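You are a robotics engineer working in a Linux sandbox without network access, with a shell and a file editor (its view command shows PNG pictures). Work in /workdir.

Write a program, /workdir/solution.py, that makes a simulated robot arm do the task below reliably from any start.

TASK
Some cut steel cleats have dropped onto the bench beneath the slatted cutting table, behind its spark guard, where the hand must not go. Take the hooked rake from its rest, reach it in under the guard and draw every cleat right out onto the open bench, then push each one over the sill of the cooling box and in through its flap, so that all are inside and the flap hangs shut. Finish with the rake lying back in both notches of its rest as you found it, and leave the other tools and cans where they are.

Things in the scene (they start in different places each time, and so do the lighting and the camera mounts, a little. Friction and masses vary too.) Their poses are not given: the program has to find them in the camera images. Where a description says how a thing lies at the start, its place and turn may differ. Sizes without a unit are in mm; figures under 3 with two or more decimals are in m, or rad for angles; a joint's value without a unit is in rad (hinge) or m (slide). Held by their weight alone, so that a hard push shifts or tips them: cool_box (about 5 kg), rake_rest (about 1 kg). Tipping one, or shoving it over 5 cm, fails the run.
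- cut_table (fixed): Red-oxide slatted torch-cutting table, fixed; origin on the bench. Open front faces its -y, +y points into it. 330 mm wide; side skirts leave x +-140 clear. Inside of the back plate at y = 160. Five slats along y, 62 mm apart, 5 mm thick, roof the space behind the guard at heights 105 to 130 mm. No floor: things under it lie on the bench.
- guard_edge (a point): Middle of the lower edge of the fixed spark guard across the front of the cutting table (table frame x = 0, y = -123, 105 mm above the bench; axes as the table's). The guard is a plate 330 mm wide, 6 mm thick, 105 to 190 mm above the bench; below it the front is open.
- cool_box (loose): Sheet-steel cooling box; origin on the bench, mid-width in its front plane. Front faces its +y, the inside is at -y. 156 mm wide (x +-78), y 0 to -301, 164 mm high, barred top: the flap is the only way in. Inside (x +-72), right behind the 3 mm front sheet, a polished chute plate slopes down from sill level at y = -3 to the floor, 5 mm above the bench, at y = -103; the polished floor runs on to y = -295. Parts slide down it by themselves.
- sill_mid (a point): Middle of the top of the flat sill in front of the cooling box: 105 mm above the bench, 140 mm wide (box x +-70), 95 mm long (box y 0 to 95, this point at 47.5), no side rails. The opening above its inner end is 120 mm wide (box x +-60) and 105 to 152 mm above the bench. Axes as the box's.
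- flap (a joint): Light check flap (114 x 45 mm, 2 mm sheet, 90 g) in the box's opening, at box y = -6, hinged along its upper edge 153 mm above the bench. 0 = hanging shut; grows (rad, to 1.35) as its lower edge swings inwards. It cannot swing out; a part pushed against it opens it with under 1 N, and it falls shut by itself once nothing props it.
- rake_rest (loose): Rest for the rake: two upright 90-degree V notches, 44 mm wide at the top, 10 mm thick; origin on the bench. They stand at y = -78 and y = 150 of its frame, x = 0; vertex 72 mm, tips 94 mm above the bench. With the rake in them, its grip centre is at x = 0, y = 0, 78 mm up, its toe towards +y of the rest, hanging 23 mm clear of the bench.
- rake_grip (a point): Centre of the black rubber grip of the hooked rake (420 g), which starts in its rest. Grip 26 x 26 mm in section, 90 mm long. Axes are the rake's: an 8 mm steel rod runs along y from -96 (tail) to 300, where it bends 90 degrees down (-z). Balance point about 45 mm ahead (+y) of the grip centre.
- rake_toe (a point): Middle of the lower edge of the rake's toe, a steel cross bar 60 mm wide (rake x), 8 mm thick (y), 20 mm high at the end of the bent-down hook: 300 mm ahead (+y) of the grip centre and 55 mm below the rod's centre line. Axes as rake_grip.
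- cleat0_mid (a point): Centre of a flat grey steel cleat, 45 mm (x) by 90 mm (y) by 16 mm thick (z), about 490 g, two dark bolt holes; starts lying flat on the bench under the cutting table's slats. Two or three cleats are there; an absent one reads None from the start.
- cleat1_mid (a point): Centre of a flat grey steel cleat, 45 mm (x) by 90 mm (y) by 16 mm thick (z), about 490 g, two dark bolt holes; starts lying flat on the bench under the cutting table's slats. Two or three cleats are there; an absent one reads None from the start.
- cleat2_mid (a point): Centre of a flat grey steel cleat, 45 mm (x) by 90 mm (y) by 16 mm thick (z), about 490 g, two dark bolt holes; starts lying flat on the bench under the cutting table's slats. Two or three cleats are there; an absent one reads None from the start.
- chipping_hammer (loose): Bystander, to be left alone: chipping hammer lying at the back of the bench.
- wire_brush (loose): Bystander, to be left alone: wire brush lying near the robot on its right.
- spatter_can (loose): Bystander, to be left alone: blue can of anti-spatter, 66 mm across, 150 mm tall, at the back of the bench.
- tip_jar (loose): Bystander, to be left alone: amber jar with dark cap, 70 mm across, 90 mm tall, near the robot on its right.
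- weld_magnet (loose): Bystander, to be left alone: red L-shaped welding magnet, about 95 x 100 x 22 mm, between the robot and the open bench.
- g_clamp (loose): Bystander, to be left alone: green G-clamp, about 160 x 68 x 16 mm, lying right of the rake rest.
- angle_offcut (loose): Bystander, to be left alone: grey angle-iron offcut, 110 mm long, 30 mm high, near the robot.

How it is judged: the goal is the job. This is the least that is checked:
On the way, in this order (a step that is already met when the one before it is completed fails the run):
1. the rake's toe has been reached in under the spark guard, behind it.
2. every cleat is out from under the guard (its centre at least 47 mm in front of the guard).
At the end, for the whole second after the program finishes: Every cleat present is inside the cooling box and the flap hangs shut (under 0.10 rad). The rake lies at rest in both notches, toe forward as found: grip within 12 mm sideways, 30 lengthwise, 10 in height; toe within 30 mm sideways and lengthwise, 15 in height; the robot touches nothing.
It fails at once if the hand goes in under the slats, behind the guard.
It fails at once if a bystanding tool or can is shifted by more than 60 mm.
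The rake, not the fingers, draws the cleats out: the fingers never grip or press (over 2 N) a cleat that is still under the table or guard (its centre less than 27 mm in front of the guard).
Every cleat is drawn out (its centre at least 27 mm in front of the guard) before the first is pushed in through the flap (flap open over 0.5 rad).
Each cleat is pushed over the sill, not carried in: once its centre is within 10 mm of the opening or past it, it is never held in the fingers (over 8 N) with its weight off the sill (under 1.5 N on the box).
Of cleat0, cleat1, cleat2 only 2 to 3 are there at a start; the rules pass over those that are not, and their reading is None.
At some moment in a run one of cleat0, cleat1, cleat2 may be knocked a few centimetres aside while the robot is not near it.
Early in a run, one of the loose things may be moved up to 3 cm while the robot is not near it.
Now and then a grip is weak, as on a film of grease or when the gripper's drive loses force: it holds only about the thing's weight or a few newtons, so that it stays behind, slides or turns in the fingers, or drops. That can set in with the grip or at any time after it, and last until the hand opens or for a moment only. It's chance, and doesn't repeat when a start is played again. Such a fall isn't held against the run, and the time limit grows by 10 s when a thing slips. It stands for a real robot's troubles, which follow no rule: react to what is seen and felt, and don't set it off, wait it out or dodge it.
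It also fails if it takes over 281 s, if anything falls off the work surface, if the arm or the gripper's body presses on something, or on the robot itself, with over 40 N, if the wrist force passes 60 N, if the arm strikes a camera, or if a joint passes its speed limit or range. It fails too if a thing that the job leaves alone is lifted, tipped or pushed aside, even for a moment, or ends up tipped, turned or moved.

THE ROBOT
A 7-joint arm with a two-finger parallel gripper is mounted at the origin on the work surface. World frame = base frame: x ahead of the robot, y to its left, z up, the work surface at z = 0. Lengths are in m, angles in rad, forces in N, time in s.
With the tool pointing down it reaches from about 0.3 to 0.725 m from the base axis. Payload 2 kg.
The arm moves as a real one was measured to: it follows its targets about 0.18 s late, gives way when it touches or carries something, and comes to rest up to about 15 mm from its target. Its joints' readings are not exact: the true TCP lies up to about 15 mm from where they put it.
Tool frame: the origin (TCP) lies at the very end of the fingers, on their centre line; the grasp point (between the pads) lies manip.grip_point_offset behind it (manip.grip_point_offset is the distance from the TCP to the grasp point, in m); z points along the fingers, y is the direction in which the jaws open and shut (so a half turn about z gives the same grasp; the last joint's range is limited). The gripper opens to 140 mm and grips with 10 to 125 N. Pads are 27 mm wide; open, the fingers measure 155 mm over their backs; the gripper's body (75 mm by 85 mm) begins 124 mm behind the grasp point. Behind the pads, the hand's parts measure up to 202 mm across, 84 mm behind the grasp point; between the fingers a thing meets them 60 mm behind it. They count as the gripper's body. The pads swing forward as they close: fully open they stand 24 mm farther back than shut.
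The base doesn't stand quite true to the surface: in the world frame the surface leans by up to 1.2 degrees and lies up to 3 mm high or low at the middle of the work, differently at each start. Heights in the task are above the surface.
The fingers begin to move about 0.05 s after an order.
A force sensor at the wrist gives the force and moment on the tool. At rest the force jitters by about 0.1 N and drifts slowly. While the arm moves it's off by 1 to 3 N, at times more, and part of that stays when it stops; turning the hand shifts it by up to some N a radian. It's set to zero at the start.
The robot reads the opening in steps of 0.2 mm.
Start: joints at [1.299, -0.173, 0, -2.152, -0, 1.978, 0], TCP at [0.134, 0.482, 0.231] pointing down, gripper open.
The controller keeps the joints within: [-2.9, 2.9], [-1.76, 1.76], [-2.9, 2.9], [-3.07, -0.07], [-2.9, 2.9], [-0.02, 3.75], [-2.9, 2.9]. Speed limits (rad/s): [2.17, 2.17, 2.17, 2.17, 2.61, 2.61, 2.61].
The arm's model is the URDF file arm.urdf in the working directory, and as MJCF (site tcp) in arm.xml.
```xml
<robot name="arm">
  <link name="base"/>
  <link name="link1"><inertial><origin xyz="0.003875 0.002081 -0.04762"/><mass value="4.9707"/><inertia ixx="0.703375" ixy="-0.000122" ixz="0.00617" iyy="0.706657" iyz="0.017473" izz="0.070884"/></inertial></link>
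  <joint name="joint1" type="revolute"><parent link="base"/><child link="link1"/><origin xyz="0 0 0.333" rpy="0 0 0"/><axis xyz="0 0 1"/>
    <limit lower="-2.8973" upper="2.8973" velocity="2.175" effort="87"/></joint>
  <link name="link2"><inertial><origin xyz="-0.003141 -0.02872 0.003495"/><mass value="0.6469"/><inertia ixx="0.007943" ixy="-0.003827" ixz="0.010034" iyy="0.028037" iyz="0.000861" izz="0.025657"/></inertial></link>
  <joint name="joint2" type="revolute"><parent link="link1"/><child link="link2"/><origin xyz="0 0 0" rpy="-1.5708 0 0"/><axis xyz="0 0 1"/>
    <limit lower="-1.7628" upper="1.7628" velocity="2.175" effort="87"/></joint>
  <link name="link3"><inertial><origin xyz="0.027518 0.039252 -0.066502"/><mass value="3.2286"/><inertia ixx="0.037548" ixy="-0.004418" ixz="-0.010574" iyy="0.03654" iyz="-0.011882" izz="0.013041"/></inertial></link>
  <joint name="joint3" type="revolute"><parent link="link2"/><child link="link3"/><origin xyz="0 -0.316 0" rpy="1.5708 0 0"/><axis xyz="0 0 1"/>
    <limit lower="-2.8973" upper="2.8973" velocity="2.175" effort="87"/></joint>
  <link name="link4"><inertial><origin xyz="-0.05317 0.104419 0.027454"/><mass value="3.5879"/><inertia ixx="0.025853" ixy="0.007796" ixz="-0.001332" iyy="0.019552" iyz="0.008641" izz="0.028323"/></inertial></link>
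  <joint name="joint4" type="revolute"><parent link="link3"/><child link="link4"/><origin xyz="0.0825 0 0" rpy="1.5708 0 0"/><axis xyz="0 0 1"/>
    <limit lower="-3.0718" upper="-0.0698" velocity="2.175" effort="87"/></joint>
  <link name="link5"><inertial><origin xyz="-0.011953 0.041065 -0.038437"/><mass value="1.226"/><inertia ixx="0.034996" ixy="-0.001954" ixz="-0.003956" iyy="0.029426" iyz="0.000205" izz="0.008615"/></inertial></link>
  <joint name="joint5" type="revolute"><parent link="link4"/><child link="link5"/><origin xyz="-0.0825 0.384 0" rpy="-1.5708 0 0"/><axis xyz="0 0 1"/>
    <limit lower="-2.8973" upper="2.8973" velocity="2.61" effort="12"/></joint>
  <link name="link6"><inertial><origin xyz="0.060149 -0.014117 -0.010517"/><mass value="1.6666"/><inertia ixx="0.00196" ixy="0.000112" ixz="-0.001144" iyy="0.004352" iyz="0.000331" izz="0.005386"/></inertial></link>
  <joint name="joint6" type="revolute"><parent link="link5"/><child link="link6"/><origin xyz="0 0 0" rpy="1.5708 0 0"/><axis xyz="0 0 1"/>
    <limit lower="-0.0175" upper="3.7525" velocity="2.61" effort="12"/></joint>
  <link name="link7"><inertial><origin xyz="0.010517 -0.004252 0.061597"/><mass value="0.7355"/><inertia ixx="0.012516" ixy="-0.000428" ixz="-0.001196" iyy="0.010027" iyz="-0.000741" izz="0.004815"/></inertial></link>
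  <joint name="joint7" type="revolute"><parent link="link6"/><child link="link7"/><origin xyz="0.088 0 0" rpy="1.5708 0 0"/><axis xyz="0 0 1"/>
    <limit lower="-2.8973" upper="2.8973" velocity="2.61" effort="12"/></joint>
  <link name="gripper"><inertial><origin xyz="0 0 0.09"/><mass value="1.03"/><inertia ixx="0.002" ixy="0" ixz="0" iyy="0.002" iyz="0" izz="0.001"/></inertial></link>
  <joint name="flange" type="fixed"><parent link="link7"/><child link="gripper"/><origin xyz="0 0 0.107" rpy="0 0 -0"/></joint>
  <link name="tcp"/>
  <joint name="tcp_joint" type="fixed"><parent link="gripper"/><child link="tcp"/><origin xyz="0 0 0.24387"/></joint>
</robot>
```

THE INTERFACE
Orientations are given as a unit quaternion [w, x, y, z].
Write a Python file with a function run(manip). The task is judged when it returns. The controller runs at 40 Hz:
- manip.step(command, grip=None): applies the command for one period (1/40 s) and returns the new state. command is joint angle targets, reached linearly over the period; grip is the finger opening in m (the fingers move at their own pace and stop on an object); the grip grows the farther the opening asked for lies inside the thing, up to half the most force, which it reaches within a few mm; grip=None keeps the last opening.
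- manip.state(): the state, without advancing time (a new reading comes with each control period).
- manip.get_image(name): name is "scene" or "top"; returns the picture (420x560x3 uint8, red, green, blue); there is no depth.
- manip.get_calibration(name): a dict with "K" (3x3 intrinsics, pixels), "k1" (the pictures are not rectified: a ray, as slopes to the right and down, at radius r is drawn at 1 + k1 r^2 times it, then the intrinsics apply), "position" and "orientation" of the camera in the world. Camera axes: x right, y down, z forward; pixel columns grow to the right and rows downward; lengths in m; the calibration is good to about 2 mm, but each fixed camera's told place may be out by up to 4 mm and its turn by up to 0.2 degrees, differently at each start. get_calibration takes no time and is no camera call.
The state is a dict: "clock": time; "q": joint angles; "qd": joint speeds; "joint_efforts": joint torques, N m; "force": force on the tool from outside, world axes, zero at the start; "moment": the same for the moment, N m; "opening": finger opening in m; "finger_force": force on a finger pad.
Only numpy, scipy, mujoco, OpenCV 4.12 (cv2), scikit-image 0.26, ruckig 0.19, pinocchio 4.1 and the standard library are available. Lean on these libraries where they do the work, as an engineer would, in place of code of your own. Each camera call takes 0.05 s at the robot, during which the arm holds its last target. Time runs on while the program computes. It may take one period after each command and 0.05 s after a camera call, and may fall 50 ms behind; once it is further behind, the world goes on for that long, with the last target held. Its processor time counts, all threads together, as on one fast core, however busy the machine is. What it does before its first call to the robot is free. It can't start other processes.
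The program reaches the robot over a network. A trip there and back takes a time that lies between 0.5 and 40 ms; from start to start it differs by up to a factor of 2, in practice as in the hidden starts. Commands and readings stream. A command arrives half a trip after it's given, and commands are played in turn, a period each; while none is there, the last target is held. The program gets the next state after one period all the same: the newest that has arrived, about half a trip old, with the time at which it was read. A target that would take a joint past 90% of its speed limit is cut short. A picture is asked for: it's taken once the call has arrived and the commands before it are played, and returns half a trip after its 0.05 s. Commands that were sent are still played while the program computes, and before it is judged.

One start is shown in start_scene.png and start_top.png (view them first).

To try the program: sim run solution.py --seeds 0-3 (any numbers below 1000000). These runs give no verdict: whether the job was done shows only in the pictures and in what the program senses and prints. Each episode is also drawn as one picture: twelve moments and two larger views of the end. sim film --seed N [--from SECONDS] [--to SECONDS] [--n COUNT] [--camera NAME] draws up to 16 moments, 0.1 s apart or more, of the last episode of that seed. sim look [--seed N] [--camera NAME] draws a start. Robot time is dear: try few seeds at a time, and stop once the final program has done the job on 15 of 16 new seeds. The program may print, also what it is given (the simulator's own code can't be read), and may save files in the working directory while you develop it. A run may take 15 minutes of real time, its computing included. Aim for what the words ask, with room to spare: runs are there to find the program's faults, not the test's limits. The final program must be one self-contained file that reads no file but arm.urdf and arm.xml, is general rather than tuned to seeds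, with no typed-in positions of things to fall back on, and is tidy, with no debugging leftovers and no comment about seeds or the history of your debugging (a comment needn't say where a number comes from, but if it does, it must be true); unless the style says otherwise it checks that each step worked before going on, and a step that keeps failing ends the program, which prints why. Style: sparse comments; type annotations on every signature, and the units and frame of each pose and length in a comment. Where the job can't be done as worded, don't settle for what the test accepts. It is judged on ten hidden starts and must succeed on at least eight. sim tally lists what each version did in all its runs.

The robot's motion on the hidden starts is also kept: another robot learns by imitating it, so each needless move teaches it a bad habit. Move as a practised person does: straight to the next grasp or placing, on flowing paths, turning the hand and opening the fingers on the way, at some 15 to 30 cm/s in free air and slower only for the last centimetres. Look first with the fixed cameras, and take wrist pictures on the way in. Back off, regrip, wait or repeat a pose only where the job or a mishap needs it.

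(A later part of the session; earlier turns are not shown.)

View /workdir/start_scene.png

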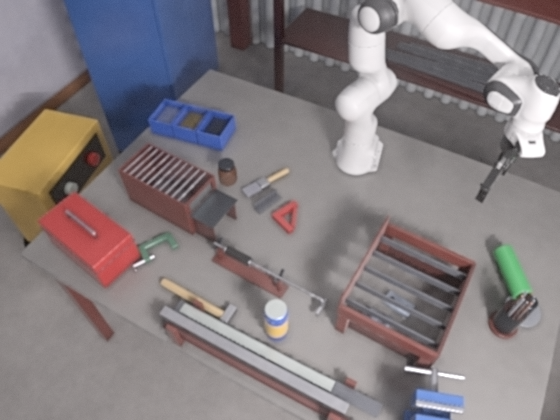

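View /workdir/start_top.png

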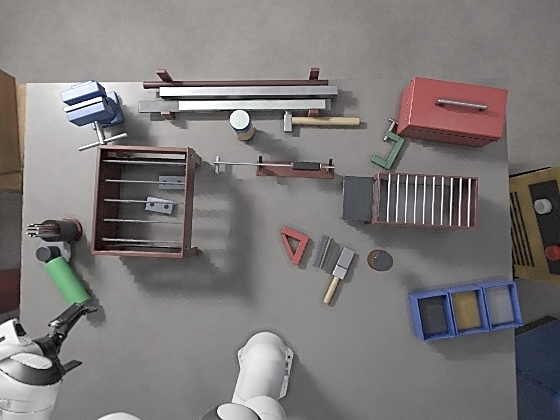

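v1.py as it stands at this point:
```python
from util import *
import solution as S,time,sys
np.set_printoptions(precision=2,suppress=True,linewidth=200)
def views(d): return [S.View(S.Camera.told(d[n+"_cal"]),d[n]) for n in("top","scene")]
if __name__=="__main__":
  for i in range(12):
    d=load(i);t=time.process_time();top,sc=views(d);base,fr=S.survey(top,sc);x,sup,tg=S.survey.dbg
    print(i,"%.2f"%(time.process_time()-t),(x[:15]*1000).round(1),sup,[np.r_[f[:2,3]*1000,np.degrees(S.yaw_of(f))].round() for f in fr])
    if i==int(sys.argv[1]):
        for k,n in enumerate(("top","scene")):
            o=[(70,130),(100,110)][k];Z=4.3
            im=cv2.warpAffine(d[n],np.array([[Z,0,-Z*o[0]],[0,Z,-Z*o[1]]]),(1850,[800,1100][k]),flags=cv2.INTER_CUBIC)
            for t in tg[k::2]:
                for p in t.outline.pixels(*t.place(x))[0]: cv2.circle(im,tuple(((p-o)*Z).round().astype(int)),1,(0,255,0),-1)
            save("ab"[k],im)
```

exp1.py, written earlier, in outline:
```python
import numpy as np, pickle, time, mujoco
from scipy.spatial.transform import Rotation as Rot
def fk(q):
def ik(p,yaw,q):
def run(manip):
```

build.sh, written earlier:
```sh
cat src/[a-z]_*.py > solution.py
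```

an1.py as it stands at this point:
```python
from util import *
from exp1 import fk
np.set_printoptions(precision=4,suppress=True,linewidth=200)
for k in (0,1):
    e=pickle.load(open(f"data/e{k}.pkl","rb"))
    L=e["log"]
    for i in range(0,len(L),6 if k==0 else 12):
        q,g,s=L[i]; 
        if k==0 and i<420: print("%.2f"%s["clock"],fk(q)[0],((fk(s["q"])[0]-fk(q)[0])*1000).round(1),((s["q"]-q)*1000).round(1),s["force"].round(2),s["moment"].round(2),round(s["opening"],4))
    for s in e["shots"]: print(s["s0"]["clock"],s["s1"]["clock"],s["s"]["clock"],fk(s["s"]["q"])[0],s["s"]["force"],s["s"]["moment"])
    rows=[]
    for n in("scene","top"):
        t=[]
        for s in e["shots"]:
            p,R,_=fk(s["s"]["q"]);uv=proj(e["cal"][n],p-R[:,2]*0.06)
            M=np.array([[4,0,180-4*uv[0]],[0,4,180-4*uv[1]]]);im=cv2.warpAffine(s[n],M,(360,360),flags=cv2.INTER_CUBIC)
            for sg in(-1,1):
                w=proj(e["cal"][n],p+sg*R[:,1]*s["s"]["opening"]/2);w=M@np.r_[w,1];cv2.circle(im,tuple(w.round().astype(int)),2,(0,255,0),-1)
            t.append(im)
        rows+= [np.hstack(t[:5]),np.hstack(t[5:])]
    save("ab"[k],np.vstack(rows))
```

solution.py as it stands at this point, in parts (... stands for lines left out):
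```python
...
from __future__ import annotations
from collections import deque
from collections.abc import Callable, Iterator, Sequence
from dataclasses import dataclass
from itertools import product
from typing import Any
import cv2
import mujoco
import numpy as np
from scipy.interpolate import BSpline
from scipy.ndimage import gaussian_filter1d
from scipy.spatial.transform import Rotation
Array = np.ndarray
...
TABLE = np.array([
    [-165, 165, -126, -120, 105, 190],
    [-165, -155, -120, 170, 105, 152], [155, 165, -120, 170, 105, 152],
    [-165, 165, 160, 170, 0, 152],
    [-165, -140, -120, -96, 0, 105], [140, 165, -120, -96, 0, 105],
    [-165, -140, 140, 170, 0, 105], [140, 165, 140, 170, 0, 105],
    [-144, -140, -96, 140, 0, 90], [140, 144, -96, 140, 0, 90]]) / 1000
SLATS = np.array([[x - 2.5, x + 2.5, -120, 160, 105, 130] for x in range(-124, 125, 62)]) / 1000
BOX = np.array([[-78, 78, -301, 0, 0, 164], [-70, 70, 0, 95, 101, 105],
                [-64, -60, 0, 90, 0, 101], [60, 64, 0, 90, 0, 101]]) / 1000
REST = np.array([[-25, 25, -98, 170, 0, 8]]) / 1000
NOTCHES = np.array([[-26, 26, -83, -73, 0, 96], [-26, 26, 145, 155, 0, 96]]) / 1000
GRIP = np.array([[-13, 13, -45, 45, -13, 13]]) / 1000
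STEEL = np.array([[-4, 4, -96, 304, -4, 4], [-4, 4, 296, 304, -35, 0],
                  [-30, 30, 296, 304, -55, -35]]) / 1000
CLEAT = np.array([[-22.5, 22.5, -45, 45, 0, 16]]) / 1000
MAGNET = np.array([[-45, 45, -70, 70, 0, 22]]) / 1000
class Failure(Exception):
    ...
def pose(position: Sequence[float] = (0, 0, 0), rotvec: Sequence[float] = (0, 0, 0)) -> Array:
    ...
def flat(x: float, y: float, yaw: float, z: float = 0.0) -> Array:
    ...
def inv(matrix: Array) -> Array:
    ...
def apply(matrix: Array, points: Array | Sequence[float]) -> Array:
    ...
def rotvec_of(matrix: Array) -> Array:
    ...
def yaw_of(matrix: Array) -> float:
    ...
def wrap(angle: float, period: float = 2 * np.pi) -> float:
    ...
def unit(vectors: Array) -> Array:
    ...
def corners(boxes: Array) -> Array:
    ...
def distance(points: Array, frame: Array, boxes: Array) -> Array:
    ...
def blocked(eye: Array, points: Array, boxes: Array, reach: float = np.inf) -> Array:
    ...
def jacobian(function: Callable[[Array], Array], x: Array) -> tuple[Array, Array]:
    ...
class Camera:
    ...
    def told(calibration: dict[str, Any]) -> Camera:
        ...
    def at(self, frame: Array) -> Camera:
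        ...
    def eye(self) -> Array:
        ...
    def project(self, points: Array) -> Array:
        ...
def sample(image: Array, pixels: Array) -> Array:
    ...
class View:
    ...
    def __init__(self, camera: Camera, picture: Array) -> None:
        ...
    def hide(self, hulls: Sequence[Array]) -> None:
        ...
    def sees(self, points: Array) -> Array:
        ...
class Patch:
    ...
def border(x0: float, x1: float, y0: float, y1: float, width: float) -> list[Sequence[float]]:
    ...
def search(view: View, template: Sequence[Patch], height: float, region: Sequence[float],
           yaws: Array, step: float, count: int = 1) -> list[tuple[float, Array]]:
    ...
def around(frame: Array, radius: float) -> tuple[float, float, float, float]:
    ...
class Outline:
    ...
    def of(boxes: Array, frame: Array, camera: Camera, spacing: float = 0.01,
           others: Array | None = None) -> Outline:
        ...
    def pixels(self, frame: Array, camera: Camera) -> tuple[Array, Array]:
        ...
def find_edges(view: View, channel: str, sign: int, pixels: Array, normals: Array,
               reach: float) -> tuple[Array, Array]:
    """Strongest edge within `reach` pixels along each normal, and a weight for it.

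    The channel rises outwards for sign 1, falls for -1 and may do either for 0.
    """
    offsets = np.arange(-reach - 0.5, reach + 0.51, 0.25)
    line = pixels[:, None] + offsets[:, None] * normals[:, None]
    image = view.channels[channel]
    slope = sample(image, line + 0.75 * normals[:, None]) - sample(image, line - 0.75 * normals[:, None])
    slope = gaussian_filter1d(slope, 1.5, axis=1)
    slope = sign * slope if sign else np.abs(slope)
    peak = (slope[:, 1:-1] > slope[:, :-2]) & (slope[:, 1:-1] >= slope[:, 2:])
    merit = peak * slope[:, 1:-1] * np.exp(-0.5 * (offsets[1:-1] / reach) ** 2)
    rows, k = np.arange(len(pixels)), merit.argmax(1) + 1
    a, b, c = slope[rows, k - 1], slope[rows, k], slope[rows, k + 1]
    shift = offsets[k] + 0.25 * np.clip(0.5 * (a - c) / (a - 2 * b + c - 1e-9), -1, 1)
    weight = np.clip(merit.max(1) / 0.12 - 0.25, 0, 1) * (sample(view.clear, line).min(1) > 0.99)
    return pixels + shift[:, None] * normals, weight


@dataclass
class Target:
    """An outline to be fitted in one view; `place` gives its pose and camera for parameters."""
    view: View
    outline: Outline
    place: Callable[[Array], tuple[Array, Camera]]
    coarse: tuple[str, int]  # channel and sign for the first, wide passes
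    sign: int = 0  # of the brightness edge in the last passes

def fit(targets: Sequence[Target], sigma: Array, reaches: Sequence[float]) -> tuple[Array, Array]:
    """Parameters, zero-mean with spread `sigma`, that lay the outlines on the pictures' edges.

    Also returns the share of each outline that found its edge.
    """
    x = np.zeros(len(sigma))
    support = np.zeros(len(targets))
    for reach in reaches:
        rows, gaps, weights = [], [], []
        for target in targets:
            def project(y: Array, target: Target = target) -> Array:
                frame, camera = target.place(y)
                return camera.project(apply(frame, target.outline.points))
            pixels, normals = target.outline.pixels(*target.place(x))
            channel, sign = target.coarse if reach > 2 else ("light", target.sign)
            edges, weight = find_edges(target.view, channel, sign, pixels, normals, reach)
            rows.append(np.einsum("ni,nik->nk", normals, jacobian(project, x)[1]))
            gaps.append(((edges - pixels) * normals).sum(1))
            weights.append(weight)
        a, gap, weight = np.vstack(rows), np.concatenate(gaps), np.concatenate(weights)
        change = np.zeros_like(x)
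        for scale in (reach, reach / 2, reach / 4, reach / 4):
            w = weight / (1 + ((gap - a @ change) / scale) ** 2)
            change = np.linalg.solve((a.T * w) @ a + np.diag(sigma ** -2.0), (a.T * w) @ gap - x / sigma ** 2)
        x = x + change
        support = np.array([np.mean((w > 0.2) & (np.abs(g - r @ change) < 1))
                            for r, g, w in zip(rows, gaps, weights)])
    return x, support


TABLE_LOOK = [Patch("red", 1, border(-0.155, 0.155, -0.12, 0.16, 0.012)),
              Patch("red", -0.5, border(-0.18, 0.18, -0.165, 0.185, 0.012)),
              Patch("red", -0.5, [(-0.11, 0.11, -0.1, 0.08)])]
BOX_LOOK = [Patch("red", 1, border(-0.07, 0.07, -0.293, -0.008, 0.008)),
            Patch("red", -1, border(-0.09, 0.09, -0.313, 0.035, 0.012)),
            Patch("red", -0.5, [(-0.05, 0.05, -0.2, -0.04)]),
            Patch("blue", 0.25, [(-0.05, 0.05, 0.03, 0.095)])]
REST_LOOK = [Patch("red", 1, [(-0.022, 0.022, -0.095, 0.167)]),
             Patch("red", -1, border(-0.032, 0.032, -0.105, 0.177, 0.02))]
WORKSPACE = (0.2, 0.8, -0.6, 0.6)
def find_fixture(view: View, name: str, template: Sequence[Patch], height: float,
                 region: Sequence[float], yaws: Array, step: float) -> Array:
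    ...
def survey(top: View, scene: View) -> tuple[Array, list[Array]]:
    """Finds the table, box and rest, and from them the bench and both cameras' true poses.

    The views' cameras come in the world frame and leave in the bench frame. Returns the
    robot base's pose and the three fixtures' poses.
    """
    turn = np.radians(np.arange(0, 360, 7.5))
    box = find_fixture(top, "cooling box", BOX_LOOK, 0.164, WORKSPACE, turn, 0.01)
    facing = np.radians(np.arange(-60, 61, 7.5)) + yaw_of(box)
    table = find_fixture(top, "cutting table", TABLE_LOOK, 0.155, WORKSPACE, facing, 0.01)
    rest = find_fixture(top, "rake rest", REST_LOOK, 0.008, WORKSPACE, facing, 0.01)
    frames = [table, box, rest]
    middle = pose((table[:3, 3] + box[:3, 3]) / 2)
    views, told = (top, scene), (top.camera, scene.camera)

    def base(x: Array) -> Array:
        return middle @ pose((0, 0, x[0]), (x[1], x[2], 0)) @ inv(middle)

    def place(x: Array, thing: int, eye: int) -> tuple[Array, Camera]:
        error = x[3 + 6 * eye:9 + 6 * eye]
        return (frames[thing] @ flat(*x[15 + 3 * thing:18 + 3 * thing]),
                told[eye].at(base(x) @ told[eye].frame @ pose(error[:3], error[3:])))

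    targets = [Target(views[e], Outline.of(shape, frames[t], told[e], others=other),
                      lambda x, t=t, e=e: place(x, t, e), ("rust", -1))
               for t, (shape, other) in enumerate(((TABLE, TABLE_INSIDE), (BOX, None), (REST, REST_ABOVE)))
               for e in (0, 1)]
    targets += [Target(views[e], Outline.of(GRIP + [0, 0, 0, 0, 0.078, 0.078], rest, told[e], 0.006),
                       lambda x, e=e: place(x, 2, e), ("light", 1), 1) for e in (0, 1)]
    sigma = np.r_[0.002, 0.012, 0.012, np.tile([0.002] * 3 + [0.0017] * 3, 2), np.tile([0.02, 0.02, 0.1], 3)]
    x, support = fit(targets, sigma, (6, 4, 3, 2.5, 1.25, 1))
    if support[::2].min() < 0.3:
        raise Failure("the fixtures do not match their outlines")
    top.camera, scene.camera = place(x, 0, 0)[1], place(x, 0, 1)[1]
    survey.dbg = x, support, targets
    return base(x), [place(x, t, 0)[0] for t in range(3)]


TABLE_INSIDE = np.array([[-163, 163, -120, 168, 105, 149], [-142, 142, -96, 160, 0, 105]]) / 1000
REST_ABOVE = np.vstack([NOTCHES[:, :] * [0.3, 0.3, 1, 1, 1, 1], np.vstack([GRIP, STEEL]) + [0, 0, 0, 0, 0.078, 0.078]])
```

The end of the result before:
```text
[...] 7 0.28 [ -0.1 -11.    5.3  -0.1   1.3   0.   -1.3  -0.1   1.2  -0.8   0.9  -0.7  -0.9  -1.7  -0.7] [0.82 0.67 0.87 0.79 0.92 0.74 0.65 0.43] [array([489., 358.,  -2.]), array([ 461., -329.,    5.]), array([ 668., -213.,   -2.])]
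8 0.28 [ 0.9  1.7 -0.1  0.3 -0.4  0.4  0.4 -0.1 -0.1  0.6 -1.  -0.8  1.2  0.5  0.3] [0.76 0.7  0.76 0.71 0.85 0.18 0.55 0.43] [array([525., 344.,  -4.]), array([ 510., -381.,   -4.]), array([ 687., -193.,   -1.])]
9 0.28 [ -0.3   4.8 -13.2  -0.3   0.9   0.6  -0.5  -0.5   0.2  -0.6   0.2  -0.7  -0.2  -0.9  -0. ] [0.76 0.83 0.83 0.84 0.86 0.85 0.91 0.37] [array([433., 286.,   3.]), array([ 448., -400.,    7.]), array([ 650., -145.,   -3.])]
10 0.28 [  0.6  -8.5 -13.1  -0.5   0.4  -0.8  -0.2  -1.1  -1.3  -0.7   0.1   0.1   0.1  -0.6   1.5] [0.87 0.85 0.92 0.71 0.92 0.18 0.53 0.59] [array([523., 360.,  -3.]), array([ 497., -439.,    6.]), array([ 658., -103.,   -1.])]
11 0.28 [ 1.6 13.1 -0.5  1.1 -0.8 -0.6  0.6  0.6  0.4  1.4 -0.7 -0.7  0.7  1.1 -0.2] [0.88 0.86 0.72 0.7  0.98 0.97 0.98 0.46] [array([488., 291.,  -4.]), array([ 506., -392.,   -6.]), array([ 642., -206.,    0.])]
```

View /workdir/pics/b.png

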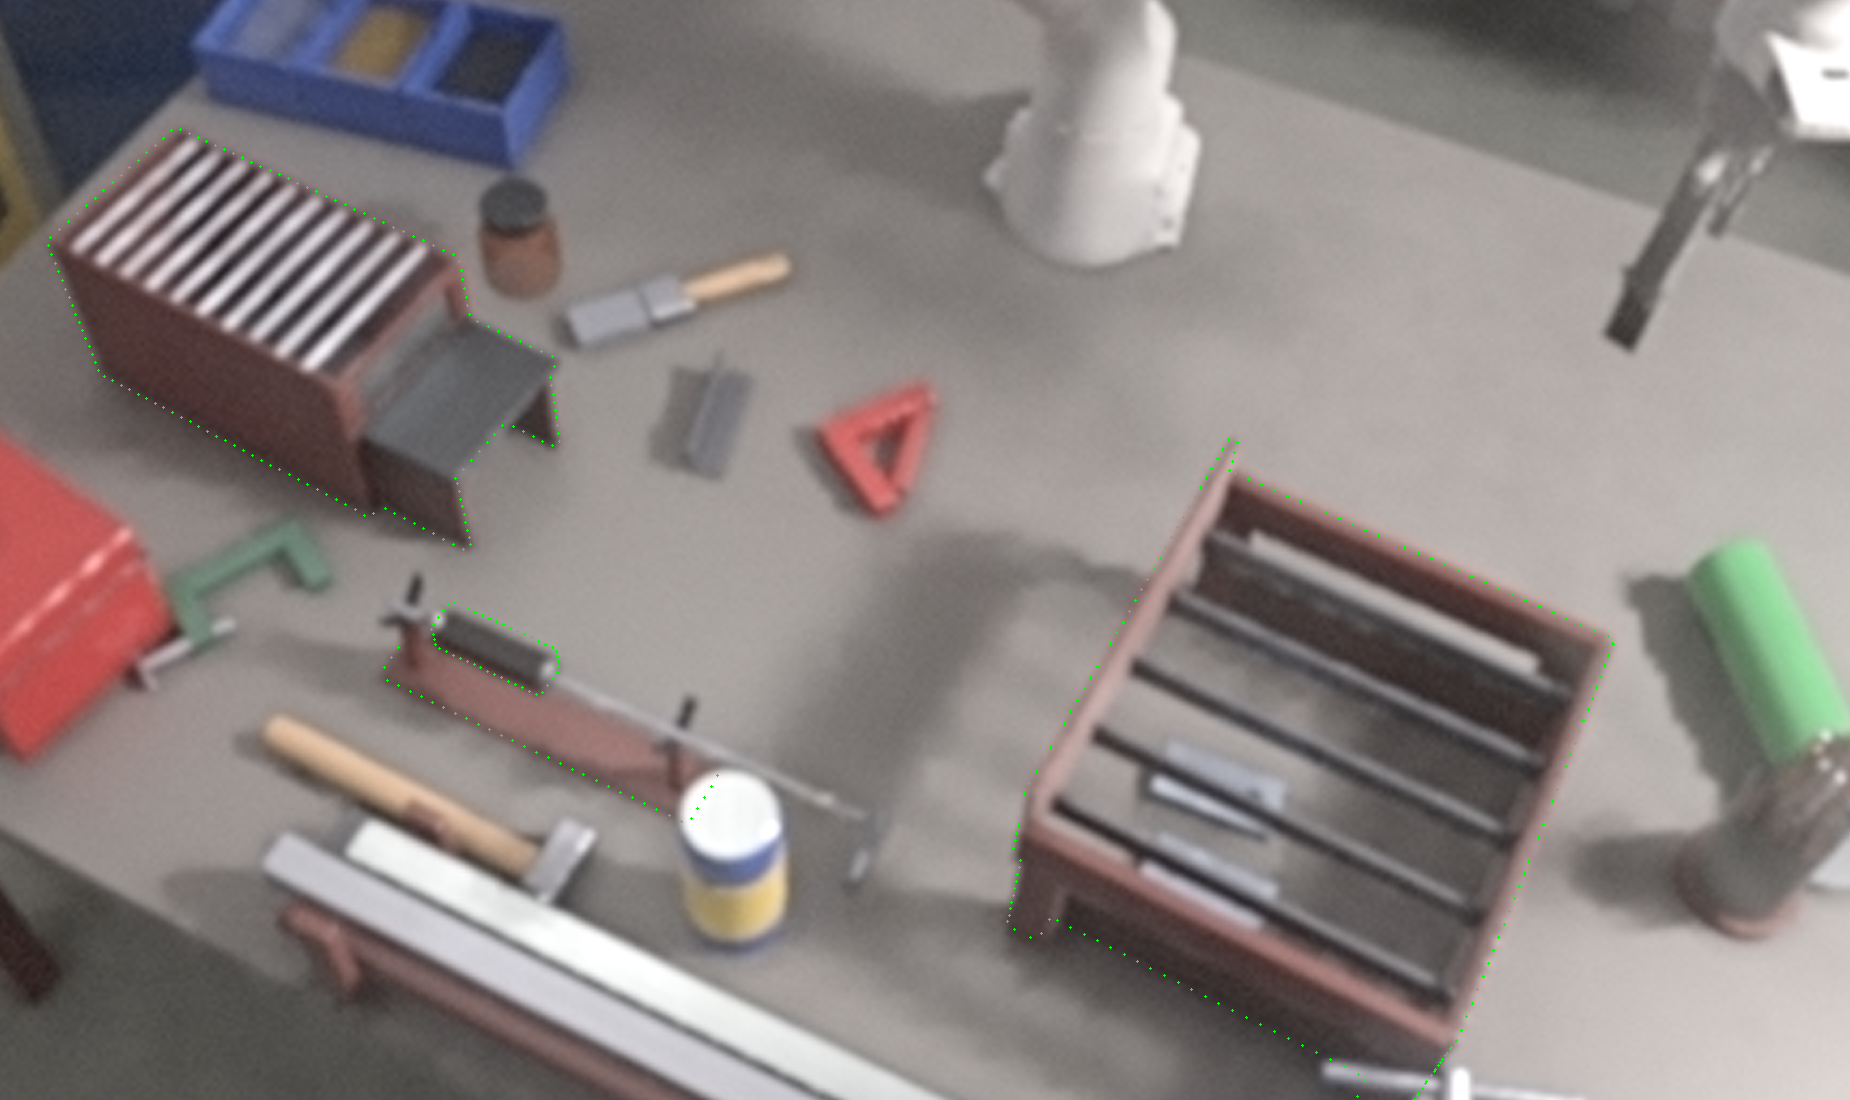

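```bash
cd /workdir; python - <<'E'
s=open("src/b_vision.py").read()
s=s.replace('''    sign: int = 0  # of the brightness edge in the last passes
''','''    fine: tuple[str, int]  # and for the last ones
''').replace('else ("light", target.sign)','else target.fine')
s=s.replace('("rust", -1))','("rust", -1), ("rust", -1) if t == 2 else ("light", 0))').replace('("light", 1), 1)','("light", 1), ("light", 1))')
s+='''

def pad_setback(opening: float) -> float:
    """How far the fingers' ends stand behind the TCP, m; they swing on 0.1 m links."""
    return 0.1 * (1 - np.sqrt(1 - (opening / 0.2 - 0.049) ** 2))


def finger_boxes(opening: float) -> tuple[Array, Array]:
    """The pads' ends, and the rest of the hand, in the tool frame."""
    half, end = opening / 2, -pad_setback(opening)
    pads = np.array([[-0.0135, 0.0135, half, half + 0.0075, end - 0.04, end]])
    links = np.array([[-0.0135, 0.0135, half, half + 0.02, end - 0.075, end - 0.04],
                      [-0.018, 0.018, half * 0.6, half * 0.6 + 0.045, -0.11, end - 0.07],
                      [-0.018, 0.018, 0, half * 0.5 + 0.062, -0.15, -0.1],
                      [-0.0375, 0.0375, 0, 0.0425, -0.244, -0.143]])
    return tuple(np.vstack([b, b[:, [0, 1, 3, 2, 4, 5]] * [1, 1, -1, -1, 1, 1]]) for b in (pads, links))


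def find_fingers(view: View, tool: Array, opening: float, reach: float) -> Array | None:
    """Pixel of the TCP, from the dark pads' outline within `reach` pixels of where `tool` puts it."""
    pads, links = finger_boxes(opening)
    pixels, normals = Outline.of(pads, tool, view.camera, 0.003, links).pixels(tool, view.camera)
    steps = np.arange(-reach, reach + 0.01, 0.25)
    shifts = np.stack(np.meshgrid(steps, steps), -1).reshape(-1, 1, 2)
    inner, outer = (sample(view.channels["light"], pixels + shifts + s * normals) for s in (-0.9, 0.9))
    score = np.tanh(4 * (outer - inner) / (outer + inner + 0.2)).mean(1)
    best = score.argmax()
    find_fingers.dbg = score[best], score[np.linalg.norm(shifts[:, 0] - shifts[best], axis=1) > 2.5].max(), shifts[best, 0], pixels + shifts[best]
    return view.camera.project(tool[:3, 3]) + shifts[best, 0]


CLEAT_LOOK = [Patch("blue", 1, [(-0.02, 0.02, -0.043, 0.043)]),
              Patch("blue", -1, border(-0.026, 0.026, -0.048, 0.048, 0.009))]


def find_cleats(view: View, region: Sequence[float], yaws: Array, count: int, floor: float = 0.0) -> list[Array]:
    """Poses (middle of the underside) of the cleats that lie flat in a region, `floor` above the bench."""
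    cleats = []
    find_cleats.dbg = []
    for score, frame in search(view, CLEAT_LOOK, floor + 0.016, region, yaws, 0.005, count):
        find_cleats.dbg.append(score)
        if score > 0.45:
            frame[2, 3] = floor
            face = Outline.of(CLEAT + [0, 0, 0, 0, 0.015, 0], frame, view.camera, 0.004)
            target = Target(view, face, lambda x, f=frame: (f @ flat(*x), view.camera), ("blue", -1), ("blue", -1))
            cleats.append(frame @ flat(*fit([target], np.array([0.004, 0.004, 0.1]), (2.5, 1.5, 1.5))[0]))
    return cleats
'''
open("src/b_vision.py","w").write(s)
E
sh build.sh; cat > v3.py <<'E'
from v1 import *
from exp1 import fk
def tool(q):
    p,R,_=fk(q);T=np.eye(4);T[:3,:3]=R;T[:3,3]=p;return T
def crop(im,uv,pts,Z=7,n=300):
    M=np.array([[Z,0,n/2-Z*uv[0]],[0,Z,n/2-Z*uv[1]]]);o=cv2.warpAffine(im,M,(n,n),flags=cv2.INTER_CUBIC)
    for p in pts: cv2.circle(o,tuple((M@np.r_[p,1]).round().astype(int)),1,(0,255,0),-1)
    return o
T=[]
for k in (0,1):
    e=pickle.load(open(f"data/e{k}.pkl","rb"));s=e["shots"][0]
    top,sc=[S.View(S.Camera.told(e["cal"][n]),s[n]) for n in("top","scene")];base,fr=S.survey(top,sc)
    for j,s in enumerate(e["shots"]):
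        for n,c in (("top",top),("scene",sc)):
            if n=="top" and j>1: continue
            v=S.View(c.camera,s[n]);t=base@tool(s["s"]["q"]);uv=S.find_fingers(v,t,s["s"]["opening"],9);g=S.find_fingers.dbg
            print(k,j,n,"%.2f %.2f"%g[:2],g[2]);T.append(crop(s[n],uv,g[3]))
save("a",np.vstack([np.hstack(T[i:i+6]) for i in range(0,24,6)]))
T=[];C=[]
for i in range(12):
    d=load(i);top,sc=views(d);base,fr=S.survey(top,sc);t=base@tool(d["state"]["q"]);o=[]
    for n,v in (("top",top),("scene",sc)):
        uv=S.find_fingers(v,t,0.14,9);g=S.find_fingers.dbg;o+=["%.2f %.2f"%g[:2],g[2]];T.append(crop(d[n],uv,g[3],4))
    top.hide(S.apply(fr[0],S.corners(np.vstack([S.TABLE,S.SLATS]))))
    t0=time.process_time();cl=S.find_cleats(top,S.around(fr[0],0.14),S.yaw_of(fr[0])+np.radians(np.arange(-90,90,10)),4);t0=time.process_time()-t0
    print(i,*o,np.array(S.find_cleats.dbg),round(t0,3),[np.r_[(S.inv(fr[0])@c)[:2,3]*1000,np.degrees(S.yaw_of(c)-S.yaw_of(fr[0]))].round() for c in cl])
    C.append(crop(d["top"],top.camera.project(S.apply(fr[0],[0,-0.02,0])),np.vstack([S.Outline.of(S.CLEAT+[0,0,0,0,.015,0],c,top.camera,0.004).pixels(c,top.camera)[0] for c in cl]),5,450))
save("b",np.vstack([np.hstack(T[i:i+6]) for i in range(0,24,6)]))
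save("c",np.vstack([np.hstack(C[i:i+4]) for i in range(0,12,4)]))
E
python v3.py
```

View /workdir/pics/a.png

View /workdir/pics/b.png

View /workdir/pics/c.png

```text
0 0 top 0.91 0.74 [0.5  2.75]
0 0 scene 0.68 0.47 [-0.25 -2.75]
0 1 top 0.60 0.53 [-1.5  3.5]
0 1 scene 0.38 0.34 [ 1.5  -1.75]
0 2 scene 0.58 0.42 [ 2.25 -0.5 ]
0 3 scene 0.61 0.47 [ 2.25 -1.  ]
0 4 scene 0.49 0.33 [ 1.75 -1.75]
0 5 scene 0.41 0.26 [ 1.75 -1.5 ]
0 6 scene 0.62 0.47 [ 1.5  -1.25]
0 7 scene 0.58 0.47 [ 2.25 -0.75]
0 8 scene 0.40 0.31 [1.5  0.75]
0 9 scene 0.52 0.35 [ 2.  -1.5]
1 0 top 0.78 0.54 [0.25 4.  ]
1 0 scene 0.54 0.39 [-0.25 -2.75]
1 1 top 0.80 0.63 [-2.    4.75]
1 1 scene 0.28 0.23 [ 2.75 -1.5 ]
1 2 scene 0.37 0.29 [ 3.25 -1.25]
1 3 scene 0.50 0.38 [ 3.25 -1.75]
1 4 scene 0.56 0.43 [ 2.75 -2.25]
1 5 scene 0.53 0.36 [ 2.25 -2.5 ]
1 6 scene 0.60 0.45 [ 3.  -1.5]
1 7 scene 0.59 0.43 [ 3.   -1.25]
1 8 scene 0.25 0.25 [ 3.  -0.5]
1 9 scene 0.23 0.19 [ 2.  -1.5]
0 0.92 0.74 [0.5  2.75] 0.69 0.47 [-0.25 -2.75] [0.72 0.65 0.63 0.25] 0.012 [array([ 80., -17.,   4.]), array([ -7., -33.,  14.]), array([-75., -13.,   2.])]
1 0.78 0.54 [0.25 4.  ] 0.54 0.39 [-0.25 -2.75] [0.76 0.65 0.23 0.18] 0.009 [array([-85., -16.,  -8.]), array([82.,  7., 15.])]
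2 0.76 0.61 [-0.25  2.5 ] 0.66 0.45 [-0.25 -2.25] [0.68 0.65 0.64 0.3 ] 0.012 [array([ 83.,  14., -12.]), array([-67.,  -1.,  12.]), array([ 5., -5.,  0.])]
3 0.80 0.66 [1.25 3.25] 0.65 0.43 [-1.25 -3.  ] [0.7  0.66 0.23 0.16] 0.009 [array([-84.,   3.,  10.]), array([-10.,  19.,   0.])]
4 0.83 0.64 [0.5  3.25] 0.64 0.43 [-0.5 -3.5] [0.67 0.62 0.62 0.27] 0.012 [array([ 83., -14.,  -0.]), array([  9.,  22., -13.]), array([-71.,  22.,  15.])]
5 0.70 0.55 [1.25 2.75] 0.60 0.45 [-0.75 -2.75] [0.74 0.73 0.68 0.26] 0.011 [array([-79., -11.,  10.]), array([  9., -24., -13.]), array([ 86.,  13., -11.])]
6 0.94 0.74 [1.  2.5] 0.72 0.52 [-0.75 -2.5 ] [0.67 0.65 0.61 0.26] 0.012 [array([84., -6.,  2.]), array([  0., -34.,  15.]), array([-82., -27.,  -1.])]
7 0.85 0.72 [1.25 3.75] 0.57 0.38 [-0.25 -2.5 ] [0.65 0.62 0.19 0.15] 0.009 [array([ -1., -31.,  13.]), array([-69.,  18., -10.])]
8 0.93 0.76 [2.   2.75] 0.54 0.37 [-2.   -1.75] [0.75 0.7  0.26 0.22] 0.01 [array([ 71., -17.,   4.]), array([ -6., -30.,   9.])]
9 0.68 0.60 [-0.5  1.5] 0.58 0.42 [-0.75 -1.75] [0.79 0.71 0.64 0.23] 0.013 [array([-81.,   0.,   2.]), array([-4.,  8.,  7.]), array([87., 22., 12.])]
10 0.91 0.70 [-0.25  2.75] 0.71 0.48 [ 0.5 -0.5] [0.62 0.6  0.24 0.17] 0.01 [array([-12.,  18.,  11.]), array([-90.,  12.,  12.])]
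11 0.71 0.57 [1.25 4.75] 0.61 0.39 [-0.75 -4.  ] [0.71 0.71 0.67 0.34] 0.012 [array([-71., -14.,  10.]), array([ 13., -28.,  -1.]), array([84., -8.,  0.])]
```

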